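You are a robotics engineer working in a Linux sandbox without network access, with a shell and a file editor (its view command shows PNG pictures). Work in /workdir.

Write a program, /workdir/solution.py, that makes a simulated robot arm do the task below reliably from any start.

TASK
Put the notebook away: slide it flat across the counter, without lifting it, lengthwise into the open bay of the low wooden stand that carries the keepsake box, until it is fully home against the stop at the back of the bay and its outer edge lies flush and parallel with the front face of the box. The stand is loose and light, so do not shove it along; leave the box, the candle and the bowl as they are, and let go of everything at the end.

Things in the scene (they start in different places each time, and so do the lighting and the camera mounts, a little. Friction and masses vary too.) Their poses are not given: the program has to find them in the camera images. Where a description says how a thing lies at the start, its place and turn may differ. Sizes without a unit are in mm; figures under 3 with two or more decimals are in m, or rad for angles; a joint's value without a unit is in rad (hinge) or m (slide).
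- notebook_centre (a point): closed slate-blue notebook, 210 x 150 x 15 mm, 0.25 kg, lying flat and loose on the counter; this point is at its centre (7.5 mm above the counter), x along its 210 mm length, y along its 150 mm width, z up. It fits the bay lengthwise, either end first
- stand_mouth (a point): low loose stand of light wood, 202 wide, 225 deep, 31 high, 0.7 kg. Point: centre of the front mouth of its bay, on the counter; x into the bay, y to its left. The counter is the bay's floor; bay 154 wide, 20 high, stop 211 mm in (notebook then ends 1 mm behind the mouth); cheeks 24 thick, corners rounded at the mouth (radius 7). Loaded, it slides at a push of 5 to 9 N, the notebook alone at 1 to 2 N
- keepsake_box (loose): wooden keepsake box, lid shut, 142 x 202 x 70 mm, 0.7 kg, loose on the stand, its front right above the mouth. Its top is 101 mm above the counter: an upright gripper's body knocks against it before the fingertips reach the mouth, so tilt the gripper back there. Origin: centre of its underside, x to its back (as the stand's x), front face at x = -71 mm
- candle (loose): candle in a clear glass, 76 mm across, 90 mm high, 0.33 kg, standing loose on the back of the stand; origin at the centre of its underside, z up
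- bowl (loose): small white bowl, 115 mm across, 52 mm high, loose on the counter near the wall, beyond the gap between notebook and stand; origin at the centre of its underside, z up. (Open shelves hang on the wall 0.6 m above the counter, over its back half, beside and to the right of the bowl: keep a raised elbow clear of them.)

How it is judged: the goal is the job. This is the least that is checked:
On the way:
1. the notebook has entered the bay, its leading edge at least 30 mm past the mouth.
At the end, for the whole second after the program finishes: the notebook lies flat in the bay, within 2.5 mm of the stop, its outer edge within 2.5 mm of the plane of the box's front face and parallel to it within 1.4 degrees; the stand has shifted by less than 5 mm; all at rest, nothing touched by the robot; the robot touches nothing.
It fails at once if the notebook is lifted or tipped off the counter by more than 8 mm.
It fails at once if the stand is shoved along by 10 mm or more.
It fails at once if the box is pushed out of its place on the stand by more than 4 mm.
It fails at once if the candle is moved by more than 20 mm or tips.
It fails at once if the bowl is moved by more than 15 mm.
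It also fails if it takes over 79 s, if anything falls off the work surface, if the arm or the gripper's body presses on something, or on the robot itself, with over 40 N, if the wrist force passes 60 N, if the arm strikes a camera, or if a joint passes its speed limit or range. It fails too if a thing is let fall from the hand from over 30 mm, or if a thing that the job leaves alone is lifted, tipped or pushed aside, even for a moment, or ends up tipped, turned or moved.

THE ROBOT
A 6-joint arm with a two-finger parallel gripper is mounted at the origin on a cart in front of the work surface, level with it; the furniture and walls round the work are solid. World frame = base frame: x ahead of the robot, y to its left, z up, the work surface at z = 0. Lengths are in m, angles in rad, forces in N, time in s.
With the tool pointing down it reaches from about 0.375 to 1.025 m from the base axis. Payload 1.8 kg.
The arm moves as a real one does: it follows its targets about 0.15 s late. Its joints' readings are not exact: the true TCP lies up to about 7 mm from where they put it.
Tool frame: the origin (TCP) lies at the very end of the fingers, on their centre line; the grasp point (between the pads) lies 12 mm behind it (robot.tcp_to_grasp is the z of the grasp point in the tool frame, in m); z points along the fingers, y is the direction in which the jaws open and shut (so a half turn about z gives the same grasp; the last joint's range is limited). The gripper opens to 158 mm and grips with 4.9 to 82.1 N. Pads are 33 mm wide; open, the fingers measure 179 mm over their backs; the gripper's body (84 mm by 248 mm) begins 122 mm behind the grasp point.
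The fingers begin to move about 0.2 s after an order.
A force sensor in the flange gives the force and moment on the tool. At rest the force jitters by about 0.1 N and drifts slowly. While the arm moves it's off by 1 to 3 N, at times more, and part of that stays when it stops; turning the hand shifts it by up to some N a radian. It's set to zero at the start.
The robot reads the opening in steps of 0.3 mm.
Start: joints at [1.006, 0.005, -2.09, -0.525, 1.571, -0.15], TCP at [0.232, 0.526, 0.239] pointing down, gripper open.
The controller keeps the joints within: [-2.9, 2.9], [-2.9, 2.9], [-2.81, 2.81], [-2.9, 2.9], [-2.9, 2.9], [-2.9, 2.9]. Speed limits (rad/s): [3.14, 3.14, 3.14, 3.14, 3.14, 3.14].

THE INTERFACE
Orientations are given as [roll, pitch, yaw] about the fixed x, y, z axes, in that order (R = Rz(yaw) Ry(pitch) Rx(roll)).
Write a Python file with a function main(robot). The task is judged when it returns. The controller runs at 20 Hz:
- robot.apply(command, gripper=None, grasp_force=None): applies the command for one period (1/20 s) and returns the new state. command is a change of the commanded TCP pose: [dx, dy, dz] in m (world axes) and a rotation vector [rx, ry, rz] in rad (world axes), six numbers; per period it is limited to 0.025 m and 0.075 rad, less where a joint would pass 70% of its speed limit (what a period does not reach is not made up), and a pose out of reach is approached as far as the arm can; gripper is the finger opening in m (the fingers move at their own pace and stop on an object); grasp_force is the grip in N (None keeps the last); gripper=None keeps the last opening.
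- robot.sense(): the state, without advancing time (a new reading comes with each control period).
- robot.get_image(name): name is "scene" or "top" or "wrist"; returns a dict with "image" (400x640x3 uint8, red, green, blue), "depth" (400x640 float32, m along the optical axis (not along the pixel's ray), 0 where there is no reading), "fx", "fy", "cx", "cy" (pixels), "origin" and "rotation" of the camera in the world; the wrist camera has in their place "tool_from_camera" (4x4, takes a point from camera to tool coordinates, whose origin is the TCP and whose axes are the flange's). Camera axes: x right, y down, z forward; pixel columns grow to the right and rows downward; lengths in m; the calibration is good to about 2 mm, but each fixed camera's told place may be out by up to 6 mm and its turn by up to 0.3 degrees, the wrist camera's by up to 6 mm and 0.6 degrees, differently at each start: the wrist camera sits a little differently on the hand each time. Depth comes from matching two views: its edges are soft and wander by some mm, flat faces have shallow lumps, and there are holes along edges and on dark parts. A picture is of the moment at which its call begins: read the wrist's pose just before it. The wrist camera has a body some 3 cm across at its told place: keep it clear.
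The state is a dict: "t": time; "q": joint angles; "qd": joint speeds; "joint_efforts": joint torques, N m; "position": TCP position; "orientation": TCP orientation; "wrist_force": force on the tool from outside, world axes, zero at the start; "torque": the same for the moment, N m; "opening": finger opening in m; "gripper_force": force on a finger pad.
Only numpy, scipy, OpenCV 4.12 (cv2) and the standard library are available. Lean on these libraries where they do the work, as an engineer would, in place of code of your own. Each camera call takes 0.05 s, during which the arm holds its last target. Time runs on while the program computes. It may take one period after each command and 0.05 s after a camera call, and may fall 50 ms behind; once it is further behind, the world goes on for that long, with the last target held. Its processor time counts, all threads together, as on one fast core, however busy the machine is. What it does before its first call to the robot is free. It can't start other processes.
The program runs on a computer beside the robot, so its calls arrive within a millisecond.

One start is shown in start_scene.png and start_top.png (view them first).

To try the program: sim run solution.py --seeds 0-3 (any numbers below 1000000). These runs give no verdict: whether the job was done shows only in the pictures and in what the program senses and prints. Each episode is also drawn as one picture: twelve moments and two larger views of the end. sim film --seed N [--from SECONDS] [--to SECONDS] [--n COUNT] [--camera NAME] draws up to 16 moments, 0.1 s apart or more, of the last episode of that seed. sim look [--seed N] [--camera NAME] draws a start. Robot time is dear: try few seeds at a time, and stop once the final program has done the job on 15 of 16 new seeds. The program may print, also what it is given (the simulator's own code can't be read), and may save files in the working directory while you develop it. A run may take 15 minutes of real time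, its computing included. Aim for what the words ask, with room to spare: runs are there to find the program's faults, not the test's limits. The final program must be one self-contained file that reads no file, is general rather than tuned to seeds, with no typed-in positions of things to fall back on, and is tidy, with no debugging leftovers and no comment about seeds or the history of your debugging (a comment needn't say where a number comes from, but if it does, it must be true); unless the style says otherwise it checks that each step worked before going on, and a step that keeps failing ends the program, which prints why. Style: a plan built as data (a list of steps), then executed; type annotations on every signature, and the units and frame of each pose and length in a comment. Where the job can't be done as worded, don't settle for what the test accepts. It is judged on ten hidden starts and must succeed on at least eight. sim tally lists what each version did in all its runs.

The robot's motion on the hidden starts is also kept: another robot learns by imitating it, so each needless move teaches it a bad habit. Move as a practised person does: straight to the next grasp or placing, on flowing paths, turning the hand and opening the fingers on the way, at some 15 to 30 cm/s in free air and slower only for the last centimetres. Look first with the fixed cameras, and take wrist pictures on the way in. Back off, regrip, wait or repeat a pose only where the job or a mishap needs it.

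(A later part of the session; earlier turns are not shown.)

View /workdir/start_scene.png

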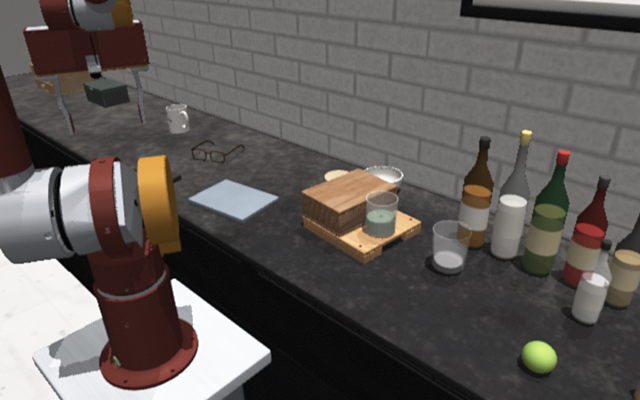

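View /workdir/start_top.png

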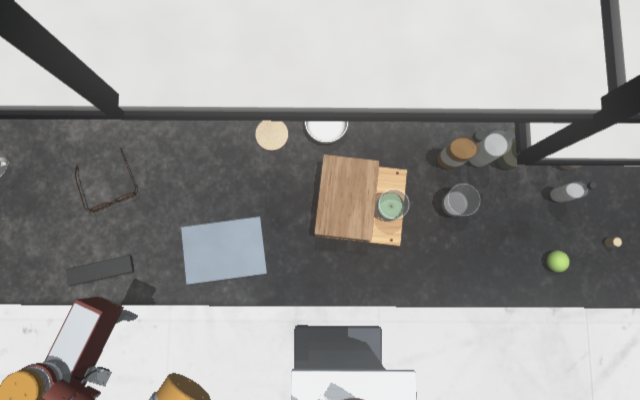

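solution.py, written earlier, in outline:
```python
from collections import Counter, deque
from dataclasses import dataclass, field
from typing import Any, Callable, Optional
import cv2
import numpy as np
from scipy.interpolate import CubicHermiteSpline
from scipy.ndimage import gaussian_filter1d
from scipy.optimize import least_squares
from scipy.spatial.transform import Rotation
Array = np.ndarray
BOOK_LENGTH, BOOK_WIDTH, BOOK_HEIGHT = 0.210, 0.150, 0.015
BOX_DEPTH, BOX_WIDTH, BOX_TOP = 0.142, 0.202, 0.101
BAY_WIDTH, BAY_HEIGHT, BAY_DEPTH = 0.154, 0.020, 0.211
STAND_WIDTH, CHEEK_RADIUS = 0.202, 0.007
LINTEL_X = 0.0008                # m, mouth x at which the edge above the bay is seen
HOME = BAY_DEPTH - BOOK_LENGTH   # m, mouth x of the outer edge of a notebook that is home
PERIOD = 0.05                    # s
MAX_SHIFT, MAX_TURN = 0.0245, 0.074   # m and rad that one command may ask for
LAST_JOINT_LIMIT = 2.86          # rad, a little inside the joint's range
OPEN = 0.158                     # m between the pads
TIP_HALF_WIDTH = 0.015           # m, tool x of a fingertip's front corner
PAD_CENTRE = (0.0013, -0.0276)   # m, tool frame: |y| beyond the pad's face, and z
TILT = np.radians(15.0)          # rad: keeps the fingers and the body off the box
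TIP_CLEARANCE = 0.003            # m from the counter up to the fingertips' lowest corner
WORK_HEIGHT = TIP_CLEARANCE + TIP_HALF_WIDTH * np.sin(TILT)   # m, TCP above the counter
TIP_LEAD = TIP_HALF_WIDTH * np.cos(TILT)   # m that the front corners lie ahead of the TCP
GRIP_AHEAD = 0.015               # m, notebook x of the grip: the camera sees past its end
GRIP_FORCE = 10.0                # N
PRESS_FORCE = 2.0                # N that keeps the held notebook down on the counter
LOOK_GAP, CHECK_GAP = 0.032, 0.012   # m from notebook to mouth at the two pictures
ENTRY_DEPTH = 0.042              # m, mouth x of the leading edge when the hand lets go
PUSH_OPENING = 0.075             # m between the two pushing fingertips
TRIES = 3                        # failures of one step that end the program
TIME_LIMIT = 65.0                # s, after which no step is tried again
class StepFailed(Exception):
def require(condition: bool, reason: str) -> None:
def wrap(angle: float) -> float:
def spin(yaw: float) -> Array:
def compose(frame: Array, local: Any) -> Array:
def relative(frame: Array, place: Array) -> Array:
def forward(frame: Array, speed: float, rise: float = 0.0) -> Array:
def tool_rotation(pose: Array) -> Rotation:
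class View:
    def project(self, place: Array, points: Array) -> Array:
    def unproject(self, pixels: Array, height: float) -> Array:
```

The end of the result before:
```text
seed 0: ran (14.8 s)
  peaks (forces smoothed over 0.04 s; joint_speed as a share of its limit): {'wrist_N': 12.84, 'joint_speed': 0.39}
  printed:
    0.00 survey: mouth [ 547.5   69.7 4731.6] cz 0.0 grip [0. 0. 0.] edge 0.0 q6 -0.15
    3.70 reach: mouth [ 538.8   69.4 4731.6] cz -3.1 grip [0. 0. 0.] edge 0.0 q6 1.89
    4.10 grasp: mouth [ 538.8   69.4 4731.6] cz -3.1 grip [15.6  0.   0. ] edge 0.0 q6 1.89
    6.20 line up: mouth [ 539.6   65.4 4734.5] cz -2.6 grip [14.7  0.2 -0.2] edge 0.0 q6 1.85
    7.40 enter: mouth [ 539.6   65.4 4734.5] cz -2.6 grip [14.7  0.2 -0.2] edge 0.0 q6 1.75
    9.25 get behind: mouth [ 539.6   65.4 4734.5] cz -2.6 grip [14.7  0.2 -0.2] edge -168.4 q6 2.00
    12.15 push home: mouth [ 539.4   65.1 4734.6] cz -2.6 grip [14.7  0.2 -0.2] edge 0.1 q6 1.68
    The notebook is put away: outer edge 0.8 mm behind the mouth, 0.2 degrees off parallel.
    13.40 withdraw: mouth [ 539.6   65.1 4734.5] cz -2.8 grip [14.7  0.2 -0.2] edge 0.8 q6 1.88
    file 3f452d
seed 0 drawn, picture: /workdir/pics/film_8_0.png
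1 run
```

```bash
cd /workdir; cat > an.py <<'E'
import pickle,sys,numpy as np,cv2
import solution as S
np.set_printoptions(precision=1,suppress=True,linewidth=200,floatmode='fixed')
log,pics,mount=pickle.load(open(f'data/r_{sys.argv[1]}.pkl','rb'))
t0,t1=(float(sys.argv[2]),float(sys.argv[3])) if len(sys.argv)>2 else (0,0)
for step,s,pose,due,give,mouth,cz,trim,c in log:
    if not t0<=s['t']<=t1: continue
    R=S.spin(-mouth[2]);m=lambda p:np.r_[R@(p[:2]-mouth[:2]),p[2]-cz]*1e3
    v=lambda p:np.r_[R@p[:2],p[2]]
    print(f"{s['t']:.2f} {step[:5]}",m(s['position']),'e',v(s['position']-due[:3])*1e3,f"{np.degrees(S.wrap(s['orientation'][2]-mouth[2])):.2f} F",v(s['wrist_force']),f"g{give*1e3:.1f} o{s['opening']*1e3:.0f} v{np.linalg.norm(c[:3])*2e3:.0f}")
I=[p[3]['image'][...,::-1] for p in pics if p[1]=='wrist'][-6:]
while len(I)<6:I.append(I[0]*0)
cv2.imwrite('w.png',np.vstack([np.hstack(I[i:i+2]) for i in(0,2,4)]))
E
python3 an.py 3f452d 1.5 14
```

View /workdir/w.png

View /workdir/pics/film_8_0.png

```text
1.50 reach [-362.6 -146.4  195.5] e [ 5.0  8.0 -2.1] 79.37 F [6.2 6.0 0.6] g0.0 o158 v21
1.55 reach [-356.9 -138.4  191.1] e [ 5.3  7.3 -3.2] 75.27 F [7.1 5.5 1.0] g0.0 o158 v21
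1.60 reach [-352.0 -129.6  187.8] e [ 5.0  7.4 -3.0] 71.18 F [7.0 6.0 1.9] g0.0 o158 v20
1.65 reach [-347.3 -120.9  184.5] e [ 4.5  7.5 -2.8] 67.16 F [7.6 6.4 3.3] g0.0 o158 v20
1.70 reach [-342.7 -112.5  180.8] e [ 4.0  7.6 -2.7] 63.20 F [9.6 5.7 1.3] g0.0 o158 v19
1.75 reach [-338.5 -103.9  177.2] e [ 3.2  7.9 -2.3] 59.31 F [8.9 5.6 0.8] g0.0 o158 v19
1.80 reach [-334.7  -95.3  173.9] e [ 2.2  8.5 -1.6] 55.51 F [9.7 4.7 1.7] g0.0 o158 v18
1.85 reach [-330.6  -87.5  170.0] e [ 1.6  8.7 -1.2] 51.84 F [11.0  6.7  1.7] g0.0 o158 v18
1.90 reach [-326.3  -80.5  165.3] e [ 1.4  8.2 -1.6] 48.33 F [11.6  6.1  2.1] g0.0 o158 v17
1.95 reach [-322.2  -74.0  160.3] e [ 1.2  7.7 -2.1] 44.98 F [11.8  6.9  1.2] g0.0 o158 v16
2.00 reach [-318.4  -67.7  155.3] e [ 0.9  7.2 -2.4] 41.77 F [12.5  4.8  2.4] g0.0 o158 v16
2.05 reach [-314.9  -61.8  150.3] e [ 0.5  6.8 -2.6] 38.73 F [12.4  6.3  2.3] g0.0 o158 v15
2.10 reach [-311.7  -56.3  145.2] e [ 0.1  6.4 -2.8] 35.88 F [12.7  4.1  3.2] g0.0 o158 v14
2.15 reach [-308.8  -51.3  139.8] e [-0.2  5.9 -3.0] 33.24 F [12.1  3.4  1.5] g0.0 o158 v14
2.20 reach [-306.1  -46.9  134.3] e [-0.6  5.3 -3.2] 30.81 F [13.7  2.5  2.4] g0.0 o158 v13
2.30 reach [-302.3  -31.9  126.5] e [ 1.3  7.6 -9.1] 26.95 F [12.3  4.6  2.0] g0.0 o158 v27
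2.35 reach [-300.7  -30.2  121.9] e [-1.4  2.1 -2.3] 25.43 F [15.2  2.4  2.3] g0.0 o158 v13
2.40 reach [-300.1  -27.8  116.2] e [-1.8  2.9 -5.1] 23.76 F [11.8  3.5  3.5] g0.0 o158 v13
2.45 reach [-296.8  -26.3  108.1] e [-0.3  1.6 -5.6] 22.24 F [13.2  3.4  1.8] g0.0 o158 v13
2.50 reach [-294.0  -25.8   99.9] e [ 1.0  0.1 -6.8] 20.94 F [15.1  2.5  0.8] g0.0 o158 v13
2.55 reach [-293.1  -25.3   93.0] e [ 0.6 -0.9 -6.9] 19.85 F [14.3  2.3  1.4] g0.0 o158 v13
2.60 reach [-292.5  -24.3   86.9] e [ 0.1 -0.9 -6.4] 18.87 F [14.9  2.0  2.1] g0.0 o158 v12
2.65 reach [-291.7  -23.2   80.9] e [-0.0 -0.5 -5.9] 17.98 F [14.6  3.1  2.3] g0.0 o158 v12
2.70 reach [-291.3  -22.3   74.8] e [-0.4  0.0 -5.6] 17.23 F [13.7  2.3  1.0] g0.0 o158 v11
2.75 reach [-291.1  -21.4   69.0] e [-0.9  0.7 -5.1] 16.61 F [13.6  2.6  0.9] g0.0 o158 v10
2.80 reach [-291.0  -20.4   63.8] e [-1.5  1.7 -4.4] 16.08 F [14.6  3.1  0.8] g0.0 o158 v9
2.85 reach [-291.0  -19.4   59.0] e [-1.9  2.8 -3.5] 15.65 F [15.2  2.8  2.8] g0.0 o158 v8
2.90 reach [-290.5  -19.4   54.1] e [-1.8  3.0 -3.0] 15.34 F [15.1  3.3  2.8] g0.0 o158 v7
3.00 reach [-287.9  -21.6   44.0] e [-0.2  0.7 -7.9] 15.08 F [16.2  1.5  1.3] g0.0 o158 v12
3.05 reach [-287.2  -22.3   41.0] e [ 0.1  0.3 -2.6] 15.03 F [15.9  1.6  2.0] g0.0 o158 v6
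3.10 reach [-287.8  -21.5   38.5] e [-0.6  1.1 -3.1] 14.96 F [13.3  3.0  3.2] g0.0 o158 v6
3.15 reach [-287.7  -21.5   35.2] e [-0.5  1.2 -2.4] 14.92 F [14.5  2.7  1.9] g0.0 o158 v6
3.20 reach [-287.1  -22.3   31.4] e [ 0.1  0.5 -2.8] 14.93 F [15.3  1.7  1.9] g0.0 o158 v5
3.25 reach [-286.8  -23.0   27.9] e [ 0.4 -0.3 -3.1] 14.95 F [15.0  2.1  2.2] g0.0 o158 v5
3.30 reach [-286.7  -23.4   24.9] e [ 0.5 -0.6 -3.1] 14.95 F [14.8  2.0  1.6] g0.0 o158 v5
3.35 reach [-286.8  -23.3   22.3] e [ 0.6 -0.5 -2.8] 14.94 F [15.4  1.8  2.5] g0.0 o158 v4
3.40 reach [-286.8  -23.2   19.8] e [ 0.6 -0.4 -2.6] 14.93 F [15.0  1.7  2.5] g0.0 o158 v4
3.45 reach [-286.9  -23.3   17.5] e [ 0.6 -0.4 -2.4] 14.93 F [14.6  1.7  2.5] g0.0 o158 v4
3.50 reach [-286.9  -23.3   15.2] e [ 0.6 -0.4 -2.2] 14.94 F [14.0  2.3  1.6] g0.0 o158 v3
3.55 reach [-286.9  -23.4   13.2] e [ 0.7 -0.4 -2.0] 14.93 F [15.0  2.2  1.6] g0.0 o158 v2
3.60 reach [-286.9  -23.3   11.5] e [ 0.7 -0.3 -1.8] 14.93 F [14.5  1.5  1.2] g0.0 o158 v2
3.65 reach [-287.0  -23.3   10.1] e [ 0.7 -0.3 -1.5] 14.93 F [14.6  1.7  1.6] g0.0 o158 v1
3.70 reach [-287.0  -23.3    8.9] e [ 0.7 -0.2 -1.1] 14.93 F [14.7  1.9  1.9] g0.0 o158 v0
3.75 grasp [-287.0  -23.2    8.1] e [ 0.7 -0.1 -0.7] 14.92 F [14.5  2.2  1.3] g0.0 o158 v0
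3.80 grasp [-287.1  -23.1    7.7] e [ 0.7 -0.1 -0.3] 14.92 F [14.8  2.1  1.8] g0.0 o158 v0
3.85 grasp [-287.2  -23.0    7.5] e [0.6 0.0 0.1] 14.92 F [14.7  2.0  2.0] g0.0 o158 v0
3.90 grasp [-287.3  -22.9    7.5] e [0.6 0.2 0.4] 14.91 F [15.0  2.1  1.7] g0.0 o158 v0
3.95 grasp [-287.3  -22.8    7.5] e [0.6 0.3 0.5] 14.91 F [14.6  2.0  2.0] g0.0 o158 v0
4.00 grasp [-287.3  -22.8    7.4] e [0.5 0.2 0.5] 14.91 F [14.4  1.6  1.9] g0.0 o158 v0
4.05 grasp [-287.3  -22.9    7.4] e [0.5 0.2 0.4] 14.91 F [14.6  2.0  1.8] g0.0 o151 v0
4.10 grasp [-287.3  -22.9    7.3] e [0.5 0.2 0.4] 14.91 F [15.0  1.2  2.6] g0.0 o150 v0
4.15 line  [-287.3  -22.9    7.3] e [0.6 0.2 0.4] 14.91 F [14.6  0.2  4.2] g-0.0 o150 v1
4.20 line  [-287.3  -22.9    7.3] e [0.6 0.2 0.4] 14.91 F [15.0  0.1  5.1] g-0.0 o150 v3
4.25 line  [-287.3  -22.8    7.3] e [0.5 0.2 0.4] 14.92 F [15.0  0.7  4.7] g-0.0 o150 v5
4.30 line  [-287.3  -22.8    7.3] e [0.2 0.2 0.5] 14.92 F [14.1  1.9  5.1] g-0.0 o150 v7
4.35 line  [-287.3  -22.8    7.3] e [-0.7  0.0  0.5] 14.89 F [12.5  1.9  7.0] g0.0 o150 v9
4.40 line  [-286.4  -22.7    7.2] e [-1.6 -0.1  0.4] 14.69 F [ 9.9  0.2 10.4] g0.0 o150 v10
4.45 line  [-283.9  -21.8    7.1] e [-1.8  0.4  0.2] 14.44 F [ 8.7  0.9 12.7] g0.1 o150 v12
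4.50 line  [-279.9  -20.8    7.0] e [-1.2  0.9  0.2] 14.07 F [ 9.1  1.0 13.4] g0.2 o150 v13
4.55 line  [-274.6  -19.7    7.0] e [-0.3  1.3  0.1] 13.60 F [ 8.4  1.9 13.1] g0.3 o150 v14
4.60 line  [-268.9  -18.8    7.1] e [0.3 1.5 0.1] 12.99 F [ 9.0  1.6 13.2] g0.5 o150 v15
4.65 line  [-262.6  -17.9    7.1] e [0.9 1.5 0.0] 12.31 F [ 9.5  1.6 11.7] g0.6 o150 v16
4.70 line  [-255.4  -16.8    7.1] e [ 1.7  1.6 -0.0] 11.58 F [11.1  0.3 11.5] g0.7 o150 v16
4.75 line  [-247.6  -15.7    7.1] e [ 2.7  1.7 -0.1] 10.84 F [12.2  0.3 11.2] g0.8 o150 v17
4.80 line  [-239.7  -14.5    7.2] e [ 3.2  1.7 -0.2] 10.07 F [11.3  0.4  9.1] g0.9 o150 v17
4.85 line  [-231.7  -13.5    7.2] e [ 3.5  1.7 -0.3] 9.29 F [12.0  0.9  9.3] g1.0 o150 v17
4.90 line  [-223.4  -12.4    7.3] e [ 3.8  1.6 -0.3] 8.48 F [11.8  1.3 10.1] g1.1 o150 v17
4.95 line  [-214.8  -11.2    7.3] e [ 4.1  1.6 -0.4] 7.67 F [11.0  1.2  9.5] g1.2 o150 v17
5.00 line  [-206.3  -10.1    7.4] e [ 4.3  1.5 -0.4] 6.86 F [12.1  1.4  9.5] g1.3 o150 v17
5.05 line  [-197.9   -8.9    7.4] e [ 4.3  1.4 -0.5] 6.06 F [12.0  0.2  8.8] g1.4 o150 v16
5.10 line  [-189.5   -7.8    7.4] e [ 4.3  1.2 -0.5] 5.28 F [11.4 -1.1  7.7] g1.5 o150 v15
5.15 line  [-181.3   -6.8    7.5] e [ 4.2  1.1 -0.6] 4.51 F [12.5 -2.1  7.4] g1.5 o150 v15
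5.20 line  [-173.4   -5.8    7.5] e [ 4.0  0.9 -0.7] 3.76 F [13.3  0.3  7.5] g1.6 o150 v14
5.25 line  [-165.8   -4.9    7.5] e [ 3.7  0.8 -0.7] 3.04 F [14.4 -0.1  9.0] g1.6 o150 v13
5.30 line  [-158.6   -4.1    7.5] e [ 3.3  0.6 -0.8] 2.35 F [12.6  1.0  7.6] g1.7 o150 v11
5.35 line  [-151.8   -3.3    7.6] e [ 3.0  0.4 -0.8] 1.73 F [12.3  0.3  9.4] g1.8 o150 v10
5.40 line  [-145.6   -2.7    7.6] e [ 2.4  0.2 -0.9] 1.25 F [11.8 -0.7  6.2] g1.8 o150 v8
5.45 line  [-140.1   -2.1    7.6] e [ 1.8 -0.1 -0.9] 0.84 F [12.9 -0.4  7.9] g1.9 o150 v6
5.50 line  [-135.3   -1.7    7.6] e [ 1.1 -0.4 -0.9] 0.51 F [13.6 -0.8  7.0] g1.9 o150 v5
5.60 line  [-132.5   -1.5    7.2] e [ 3.5 -0.5 -0.9] -0.04 F [13.6 -0.3  6.9] g2.0 o150 v7
5.65 line  [-130.4   -1.6    7.2] e [-1.5 -1.2 -1.0] -0.07 F [12.3  0.1  6.1] g2.0 o150 v4
5.70 line  [-127.8   -2.0    7.3] e [-0.4 -1.7 -1.0] -0.08 F [12.9  0.1  5.5] g2.1 o150 v4
5.75 line  [-124.4   -2.3    7.3] e [ 0.4 -2.0 -0.9] -0.12 F [14.2  0.5  4.9] g2.1 o150 v4
5.80 line  [-121.5   -2.5    7.4] e [ 1.0 -2.3 -0.9] -0.15 F [14.0  0.5  3.7] g2.1 o150 v4
5.85 line  [-119.2   -2.8    7.5] e [ 1.3 -2.6 -0.9] -0.15 F [14.1  0.4  2.5] g2.1 o150 v4
5.90 line  [-116.7   -2.8    7.5] e [ 1.8 -2.7 -0.9] -0.16 F [15.4  0.0  2.4] g2.1 o150 v4
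5.95 line  [-114.2   -2.7    7.6] e [ 2.4 -2.6 -0.8] -0.17 F [15.0  0.9  1.5] g2.1 o150 v4
6.00 line  [-112.0   -2.3    7.9] e [ 2.7 -2.3 -0.6] -0.18 F [14.4  0.8  1.3] g2.1 o150 v3
6.05 line  [-109.9   -1.7    8.2] e [ 2.9 -1.7 -0.3] -0.19 F [15.1 -0.1  0.5] g2.0 o150 v3
6.10 line  [-108.0   -1.1    8.5] e [ 3.0 -1.2  0.0] -0.20 F [14.5  0.3  0.3] g2.0 o150 v3
6.15 line  [-106.3   -0.5    8.8] e [ 2.9 -0.6  0.4] -0.19 F [15.1  0.1  0.3] g1.9 o150 v3
6.20 line  [-104.8    0.1    9.1] e [ 2.7 -0.0  0.7] -0.19 F [15.2  0.2  0.5] g1.9 o150 v3
6.30 enter [-101.7    0.8    9.4] e [3.8 0.8 1.1] -0.20 F [15.9 -0.4  0.2] g1.8 o150 v5
6.35 enter [-100.9    0.9    9.4] e [1.7 0.9 1.2] -0.16 F [14.7  0.1  0.5] g1.8 o150 v2
6.40 enter [-99.9   1.0   9.5] e [2.0 1.0 1.3] -0.13 F [14.8 -0.2 -0.1] g1.7 o150 v2
6.45 enter [-98.4   1.2   9.5] e [2.0 1.1 1.3] -0.13 F [15.0 -0.0  0.1] g1.7 o150 v2
6.50 enter [-97.1   1.2   9.3] e [1.9 1.1 1.2] -0.12 F [15.2 -0.2  0.1] g1.6 o150 v3
6.55 enter [-96.0   1.1   9.2] e [1.7 1.0 1.1] -0.08 F [15.4 -0.6  0.1] g1.5 o150 v3
6.60 enter [-94.8   1.1   9.1] e [1.7 1.0 1.0] -0.06 F [15.2 -0.1  0.2] g1.5 o150 v3
6.65 enter [-93.3   1.0   8.9] e [1.9 0.9 0.9] -0.05 F [15.2  0.4 -0.1] g1.4 o150 v4
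6.70 enter [-91.9   1.0   8.7] e [2.0 0.8 0.8] -0.04 F [14.8  0.9  0.5] g1.4 o150 v5
6.75 enter [-90.2   0.8   8.5] e [2.0 0.7 0.6] -0.02 F [14.7  0.3  0.6] g1.3 o150 v5
6.80 enter [-88.2   0.7   8.2] e [2.3 0.5 0.4] -0.01 F [14.9 -0.3  0.2] g1.3 o150 v6
6.85 enter [-85.7   0.5   7.9] e [2.7 0.3 0.2] -0.00 F [15.0  1.0  0.8] g1.2 o150 v7
6.90 enter [-82.9   0.4   7.6] e [ 3.0  0.2 -0.1] 0.00 F [15.1 -0.4  1.7] g1.2 o150 v7
6.95 enter [-79.9   0.2   7.4] e [ 3.4 -0.1 -0.2] 0.00 F [14.9 -0.4  0.6] g1.1 o150 v7
7.00 enter [-76.6   0.2   7.4] e [ 3.6 -0.0 -0.2] -0.01 F [14.6 -0.0  0.3] g1.1 o150 v7
7.05 enter [-73.3   0.3   7.5] e [ 3.7  0.1 -0.1] -0.02 F [15.7  0.2  0.8] g1.0 o150 v7
7.10 enter [-69.8   0.3   7.4] e [ 3.7  0.1 -0.1] -0.03 F [14.5  0.3  0.8] g1.0 o150 v7
7.15 enter [-66.4   0.3   7.4] e [ 3.6  0.0 -0.1] -0.04 F [14.7  0.4  1.0] g0.9 o150 v6
7.20 enter [-63.1   0.2   7.3] e [ 3.4 -0.0 -0.1] -0.04 F [14.9 -0.1  0.1] g0.9 o150 v5
7.25 enter [-59.9   0.2   7.2] e [ 3.2 -0.0 -0.1] -0.05 F [14.9 -0.2 -0.8] g0.8 o150 v5
7.30 enter [-56.8   0.2   7.2] e [ 3.0  0.0 -0.1] -0.05 F [15.5  0.1 -0.0] g0.8 o150 v3
7.35 enter [-54.1   0.3   7.3] e [2.7 0.1 0.0] -0.06 F [15.3  0.8  1.1] g0.7 o150 v2
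7.40 enter [-52.0   0.4   7.3] e [2.1 0.2 0.0] -0.06 F [15.3  0.1  1.1] g0.7 o150 v1
7.45 get b [-50.5   0.4   7.2] e [1.5 0.2 0.1] -0.05 F [15.2  0.2  0.5] g0.7 o150 v0
7.50 get b [-49.6   0.4   7.2] e [0.7 0.2 0.1] -0.05 F [15.5  0.3  0.7] g0.7 o150 v0
7.55 get b [-49.3   0.4   7.2] e [0.1 0.2 0.2] -0.03 F [14.9  0.5  0.8] g0.7 o150 v0
7.60 get b [-49.2   0.4   7.3] e [-0.3  0.2  0.2] -0.01 F [14.9  0.4  0.5] g0.7 o150 v0
7.65 get b [-48.7   0.7   7.6] e [-0.2  0.5  0.6] -0.01 F [15.4  0.0  2.0] g0.7 o155 v0
7.70 get b [-48.7   1.0   7.8] e [-0.3  0.8  0.8] -0.01 F [15.0  0.5  2.2] g0.0 o157 v2
7.75 get b [-48.7   0.8   7.6] e [-0.4  0.6  0.6] -0.00 F [14.8  0.0  1.6] g0.0 o157 v6
7.80 get b [-48.8   0.6   7.8] e [-0.4  0.4  0.8] -0.00 F [14.4  0.3  0.6] g0.0 o158 v9
7.85 get b [-48.7   1.2   9.6] e [-0.1  1.0  2.2] -0.04 F [15.3  0.7  1.6] g0.0 o158 v12
7.90 get b [-48.9   0.9  11.9] e [0.8 0.7 3.2] -0.27 F [16.2  1.4  2.7] g0.0 o158 v14
7.95 get b [-51.6  -1.6  13.9] e [ 0.3 -1.7  2.8] -0.27 F [16.7 -0.8  1.5] g0.0 o158 v17
8.00 get b [-56.6  -3.0  16.9] e [-1.4 -3.1  2.6] -0.18 F [16.0 -1.7  0.6] g0.0 o158 v18
8.05 get b [-62.4  -2.3  21.5] e [-2.7 -2.4  3.4] -0.20 F [15.6 -0.5  0.8] g0.0 o158 v20
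8.10 get b [-69.6  -1.1  26.2] e [-4.1 -1.2  3.9] -0.23 F [16.3  0.7  3.1] g0.0 o158 v21
8.15 get b [-78.3  -0.5  30.1] e [-5.9 -0.6  3.7] -0.21 F [16.9 -1.2  2.3] g0.0 o158 v22
8.20 get b [-87.8  -0.2  33.2] e [-7.3 -0.2  3.0] -0.17 F [15.3 -1.1  2.7] g0.0 o158 v22
8.25 get b [-97.9   0.0  35.7] e [-8.1  0.0  2.3] -0.14 F [16.9  0.5  2.4] g0.0 o158 v22
8.30 get b [-108.6    0.2   37.6] e [-8.8  0.2  1.5] -0.10 F [16.3  1.2  2.2] g0.0 o151 v22
8.35 get b [-119.5    0.3   39.0] e [-9.2  0.3  0.9] -0.07 F [17.0 -0.9  2.4] g0.0 o139 v21
8.40 get b [-130.4    0.5   40.9] e [-9.3  0.5  1.3] -0.06 F [16.4 -0.4  2.7] g0.0 o125 v20
8.45 get b [-141.7    1.8   43.0] e [-9.6  1.8  2.6] -0.07 F [15.4 -1.2  3.5] g0.0 o111 v19
8.50 get b [-152.4    2.6   43.7] e [-9.7  2.6  3.0] -0.08 F [14.5  0.7  2.9] g0.0 o96 v17
8.55 get b [-162.1    2.5   42.9] e [-8.9  2.5  2.4] -0.06 F [15.9  0.4  2.1] g0.0 o83 v15
8.60 get b [-171.3    2.0   41.2] e [-8.3  2.0  1.4] -0.03 F [16.1  0.5  1.8] g0.0 o78 v13
8.65 get b [-179.9    1.5   38.8] e [-7.8  1.5  0.0] 0.04 F [17.1  0.1  1.1] g0.0 o76 v10
8.70 get b [-187.1    0.9   35.8] e [-6.9  0.9 -1.5] 0.11 F [15.5  0.1  2.7] g0.0 o75 v8
8.75 get b [-192.9    0.3   32.5] e [-5.6  0.3 -2.9] 0.17 F [14.1  1.3  2.3] g0.0 o75 v6
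8.80 get b [-196.9   -0.4   29.0] e [-4.1 -0.4 -4.1] 0.23 F [14.2  1.0  1.9] g0.0 o75 v6
8.85 get b [-199.1   -1.5   25.2] e [-2.3 -1.5 -5.4] 0.29 F [14.2 -0.4  1.5] g0.0 o75 v6
8.90 get b [-200.2   -3.1   21.1] e [-0.7 -3.1 -6.7] 0.34 F [15.9 -0.1  1.2] g0.0 o75 v5
8.95 get b [-201.0   -3.8   17.6] e [ 0.2 -3.8 -7.4] 0.35 F [15.9 -1.9  1.0] g0.0 o75 v5
9.00 get b [-201.9   -3.3   15.1] e [ 0.4 -3.3 -7.1] 0.30 F [15.8 -0.4  2.3] g0.0 o75 v4
9.05 get b [-202.4   -2.1   13.2] e [ 0.4 -2.1 -6.3] 0.23 F [15.8 -0.6  2.1] g0.0 o75 v4
9.10 get b [-202.6   -1.0   11.4] e [ 0.3 -1.0 -5.5] 0.17 F [15.5 -0.3  1.9] g0.0 o75 v4
9.15 get b [-203.1   -0.1    9.9] e [-0.5 -0.1 -4.7] 0.13 F [15.5  0.4  1.9] g0.0 o75 v4
9.20 get b [-203.8    0.9    9.0] e [-1.8  0.9 -3.5] 0.09 F [15.8 -0.0  1.4] g0.0 o75 v4
9.25 get b [-204.1    2.0    8.7] e [-3.1  2.0 -2.1] 0.10 F [14.6  0.4  2.5] g0.0 o75 v4
9.30 push  [-203.3    2.2    8.2] e [-3.5  2.2 -1.1] 0.16 F [14.8  0.3  2.2] g0.0 o75 v4
9.35 push  [-201.0    1.4    7.3] e [-2.7  1.4 -0.9] 0.18 F [15.0  0.7  1.8] g0.0 o75 v5
9.40 push  [-198.3    0.5    6.3] e [-1.7  0.5 -1.3] 0.17 F [15.3 -0.5  2.6] g0.0 o75 v5
9.45 push  [-195.4   -0.4    5.2] e [-0.7 -0.4 -2.0] 0.16 F [14.9  0.1  2.4] g0.0 o75 v5
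9.50 push  [-192.3   -1.0    4.3] e [ 0.4 -1.0 -2.7] 0.14 F [15.0 -0.5  1.8] g0.0 o75 v5
9.55 push  [-189.2   -1.4    3.6] e [ 1.4 -1.4 -3.4] 0.10 F [15.0  0.5  1.3] g0.0 o75 v5
9.60 push  [-187.0   -1.6    3.5] e [ 1.4 -1.6 -3.4] 0.06 F [13.7  0.6  2.4] g0.0 o75 v5
9.65 push  [-183.7   -1.0    4.3] e [ 2.4 -1.0 -2.6] 0.01 F [15.7  0.2  2.1] g0.0 o75 v6
9.70 push  [-181.2   -0.8    4.8] e [ 2.6 -0.8 -2.0] -0.04 F [14.5  0.4  0.9] g0.0 o75 v6
9.75 push  [-178.3   -0.6    5.6] e [ 3.0 -0.6 -1.3] -0.06 F [15.1 -0.3  1.3] g0.0 o75 v7
9.80 push  [-175.4   -0.2    6.3] e [ 3.4 -0.2 -0.6] -0.08 F [13.9  0.1  1.5] g0.0 o75 v8
9.85 push  [-171.9    0.3    7.0] e [4.0 0.3 0.2] -0.10 F [14.3  0.1  2.2] g0.0 o75 v9
9.90 push  [-168.1    0.6    7.6] e [4.5 0.6 0.7] -0.11 F [13.8 -0.7  1.2] g0.0 o75 v9
9.95 push  [-164.1    0.7    7.9] e [5.0 0.7 1.0] -0.11 F [13.9 -0.2  1.2] g0.0 o75 v10
10.00 push  [-159.7    0.8    8.1] e [5.5 0.8 1.2] -0.10 F [13.5  0.1  0.8] g0.0 o75 v10
10.05 push  [-154.9    0.8    8.1] e [6.0 0.8 1.2] -0.10 F [13.3 -0.0  1.0] g0.0 o75 v11
10.10 push  [-149.9    0.7    8.1] e [6.4 0.7 1.2] -0.09 F [14.4  0.7  1.8] g0.0 o75 v11
10.15 push  [-144.7    0.7    8.1] e [6.7 0.7 1.2] -0.08 F [13.2  0.2  1.0] g0.0 o75 v12
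10.20 push  [-139.3    0.8    8.1] e [7.0 0.8 1.2] -0.07 F [13.6 -0.4  1.4] g0.0 o75 v12
10.25 push  [-133.6    0.8    8.0] e [7.2 0.8 1.1] -0.07 F [13.6 -1.4  2.6] g0.0 o75 v12
10.30 push  [-127.8    0.9    8.0] e [7.4 0.9 1.1] -0.06 F [14.5  0.3  3.4] g0.0 o75 v13
10.35 push  [-121.8    0.9    8.0] e [7.6 0.9 1.1] -0.05 F [14.9  0.1  2.4] g0.0 o75 v13
10.45 push  [-109.5    0.9    7.7] e [14.1  0.8  0.8] -0.12 F [14.7 -0.1  2.4] g0.0 o75 v26
10.50 push  [-105.3    0.6    7.3] e [5.8 0.4 0.4] -0.01 F [13.1  0.5  3.7] g0.0 o75 v12
10.55 push  [-99.6   0.4   7.4] e [8.3 0.3 0.5] 0.08 F [12.1  0.6  3.2] g0.0 o75 v12
10.60 push  [-90.7   0.4   7.2] e [9.2 0.3 0.3] -0.02 F [15.7  1.1  3.3] g0.0 o75 v12
10.65 push  [-83.3   0.2   7.0] e [9.5 0.1 0.1] -0.06 F [16.4  1.1  3.5] g0.0 o75 v11
10.70 push  [-78.2  -0.1   6.8] e [ 8.0 -0.2 -0.1] -0.02 F [13.9  1.0  4.4] g0.0 o75 v11
10.75 push  [-72.5   0.0   6.9] e [ 7.4 -0.1 -0.0] -0.01 F [14.8 -0.4  3.8] g0.0 o75 v11
10.80 push  [-66.2   0.1   6.9] e [ 7.7 -0.1 -0.0] -0.03 F [16.0 -0.8  3.0] g0.0 o75 v10
10.85 push  [-60.8   0.0   6.8] e [ 7.4 -0.1 -0.1] -0.03 F [15.1 -0.5  2.4] g0.0 o75 v10
10.90 push  [-55.9   0.0   6.8] e [ 6.7 -0.1 -0.1] -0.01 F [14.3  0.9  2.9] g0.0 o75 v9
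10.95 push  [-50.9   0.0   6.8] e [ 6.5 -0.1 -0.0] -0.01 F [14.8  1.0  2.8] g0.0 o75 v8
11.00 push  [-46.0  -0.0   6.8] e [ 6.3 -0.1 -0.1] -0.01 F [14.5  0.6  2.3] g0.0 o75 v8
11.05 push  [-41.7  -0.0   6.8] e [ 5.8 -0.1 -0.1] -0.01 F [13.9  1.3  3.2] g0.0 o75 v7
11.10 push  [-37.7  -0.0   6.8] e [ 5.4 -0.1 -0.1] -0.00 F [15.2  0.1  2.7] g0.0 o75 v6
11.15 push  [-33.8  -0.0   6.8] e [ 5.0 -0.1 -0.1] 0.00 F [14.1 -0.5  2.5] g0.0 o75 v6
11.20 push  [-30.4  -0.1   6.8] e [ 4.6 -0.1 -0.1] 0.00 F [13.5 -0.6  2.6] g0.0 o75 v5
11.25 push  [-27.4  -0.1   6.8] e [ 4.1 -0.1 -0.1] 0.00 F [14.0  0.1  3.3] g0.0 o75 v4
11.30 push  [-24.7  -0.1   6.8] e [ 3.6 -0.1 -0.1] 0.00 F [14.7 -0.4  3.6] g0.0 o75 v3
11.35 push  [-22.4  -0.1   6.8] e [ 3.1 -0.1 -0.1] 0.00 F [14.2 -0.4  3.2] g0.0 o75 v2
11.40 push  [-20.6  -0.1   6.8] e [ 2.5 -0.1 -0.1] 0.00 F [14.5  0.1  3.2] g0.0 o75 v1
11.45 push  [-19.2  -0.1   6.8] e [ 1.9 -0.1 -0.1] 0.00 F [14.4 -0.0  2.5] g0.0 o75 v1
11.50 push  [-18.3  -0.1   6.8] e [ 1.3 -0.2 -0.1] 0.01 F [14.1 -0.0  2.2] g0.0 o75 v1
11.55 push  [-17.7  -0.1   6.8] e [ 0.8 -0.1 -0.1] 0.01 F [13.6  0.4  3.2] g0.0 o75 v1
11.60 push  [-17.4  -0.1   6.8] e [ 0.5 -0.1 -0.1] 0.02 F [13.8 -0.1  3.2] g0.0 o75 v1
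11.65 push  [-17.0  -0.1   6.8] e [ 0.3 -0.1 -0.1] 0.03 F [13.6  0.2  3.6] g0.0 o75 v1
11.70 push  [-16.7  -0.1   6.8] e [ 0.2 -0.1 -0.1] 0.03 F [14.1  0.0  3.0] g0.0 o75 v1
11.75 push  [-16.4  -0.1   6.8] e [ 0.1 -0.1 -0.1] 0.03 F [14.4  0.4  3.2] g0.0 o75 v1
11.80 push  [-16.0  -0.1   6.8] e [ 0.1 -0.1 -0.1] 0.03 F [13.8  0.5  3.3] g0.0 o75 v1
11.85 push  [-15.5  -0.1   6.8] e [ 0.2 -0.1 -0.1] 0.03 F [14.4  0.0  3.1] g0.0 o75 v1
11.90 push  [-15.0  -0.1   6.8] e [ 0.3 -0.1 -0.1] 0.02 F [14.2  0.6  2.7] g0.0 o75 v1
11.95 push  [-14.6  -0.1   6.8] e [ 0.4 -0.1 -0.1] 0.01 F [14.2  0.9  2.3] g0.0 o75 v1
12.00 push  [-14.5  -0.1   6.8] e [ 0.2 -0.1 -0.1] 0.01 F [13.6  0.2  3.2] g0.0 o75 v1
12.05 push  [-14.4  -0.1   6.8] e [-0.2 -0.1 -0.1] 0.02 F [12.9 -0.4  3.3] g0.0 o75 v1
12.10 push  [-14.4  -0.1   6.8] e [-0.5 -0.1 -0.1] 0.02 F [12.5 -0.6  3.8] g0.0 o75 v1
12.15 push  [-14.4  -0.0   6.8] e [-0.8 -0.0 -0.1] 0.03 F [11.6 -0.6  4.6] g0.0 o75 v1
12.20 withd [-14.3  -0.0   6.8] e [-1.1 -0.0 -0.1] 0.03 F [11.0 -0.9  5.5] g0.0 o75 v5
12.25 withd [-14.3  -0.0   6.8] e [-1.5 -0.0 -0.1] 0.03 F [10.4 -1.1  5.3] g0.0 o75 v3
12.30 withd [-14.3  -0.1   6.8] e [-1.8 -0.1 -0.1] 0.04 F [10.0 -1.2  4.7] g0.0 o75 v6
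12.35 withd [-14.3  -0.0   6.8] e [-0.6 -0.0 -0.0] -0.09 F [10.7 -0.2  3.9] g0.0 o75 v8
12.40 withd [-14.4  -0.3   6.8] e [ 0.8 -0.3  0.1] -0.23 F [13.0  0.9  0.8] g0.0 o75 v10
12.45 withd [-15.3  -1.3   6.9] e [ 2.1 -1.3  0.0] -0.37 F [16.1 -0.8  2.2] g0.0 o75 v13
12.50 withd [-18.9  -2.2   7.1] e [ 1.5 -2.2 -0.1] -0.37 F [15.6 -0.3  0.9] g0.0 o75 v14
12.55 withd [-24.7  -2.2   8.5] e [-0.2 -2.2  0.4] -0.29 F [15.0 -0.5  2.0] g0.0 o75 v15
12.60 withd [-31.4  -1.3  11.0] e [-2.0 -1.3  1.6] -0.22 F [15.0  0.6  2.4] g0.0 o75 v16
12.65 withd [-39.1  -0.2  14.0] e [-3.7 -0.1  2.5] -0.16 F [15.6  0.6  2.4] g0.0 o75 v16
12.70 withd [-47.2   0.5  17.1] e [-5.4  0.5  3.1] -0.07 F [16.9 -0.1  1.9] g0.0 o75 v16
12.75 withd [-55.3   0.9  20.1] e [-6.6  0.9  3.5] 0.02 F [15.8 -1.2  2.9] g0.0 o75 v16
12.80 withd [-63.0   1.0  23.3] e [-7.1  1.0  3.6] 0.07 F [15.0 -0.5  2.0] g0.0 o75 v16
12.85 withd [-70.6   1.0  26.4] e [-7.3  1.0  3.6] 0.11 F [15.5 -0.8  2.1] g0.0 o75 v15
12.90 withd [-78.2   0.9  29.5] e [-7.5  0.9  3.5] 0.14 F [15.2 -0.2  1.3] g0.0 o75 v14
12.95 withd [-85.5   0.8  32.6] e [-7.4  0.8  3.4] 0.15 F [16.2 -0.1  2.6] g0.0 o75 v13
13.00 withd [-92.4   0.7  35.6] e [-7.1  0.7  3.3] 0.16 F [16.3  0.4  2.1] g0.0 o75 v12
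13.05 withd [-99.0   0.6  38.4] e [-6.8  0.6  3.1] 0.16 F [15.8  0.2  2.3] g0.0 o75 v10
13.10 withd [-105.0    0.4   41.0] e [-6.4  0.4  2.8] 0.15 F [14.2  0.5  1.3] g0.0 o75 v8
13.15 withd [-110.5    0.3   43.3] e [-5.9  0.3  2.4] 0.14 F [15.5  1.0  1.8] g0.0 o75 v6
13.20 withd [-115.2    0.3   45.3] e [-5.2  0.3  2.0] 0.13 F [14.9 -0.0  2.7] g0.0 o75 v4
13.25 withd [-118.9    0.2   46.9] e [-4.3  0.2  1.5] 0.12 F [14.7  0.1  2.0] g0.0 o75 v1
13.30 withd [-121.5    0.2   48.1] e [-3.2  0.2  0.9] 0.11 F [15.2  0.6  1.4] g0.0 o75 v0
13.35 withd [-123.1    0.2   48.8] e [-2.0  0.2  0.3] 0.09 F [15.0  0.3  2.6] g0.0 o75 v0
13.40 withd [-123.6    0.0   49.0] e [-0.8  0.0 -0.2] 0.06 F [15.2 -0.1  2.1] g0.0 o75 v0
```

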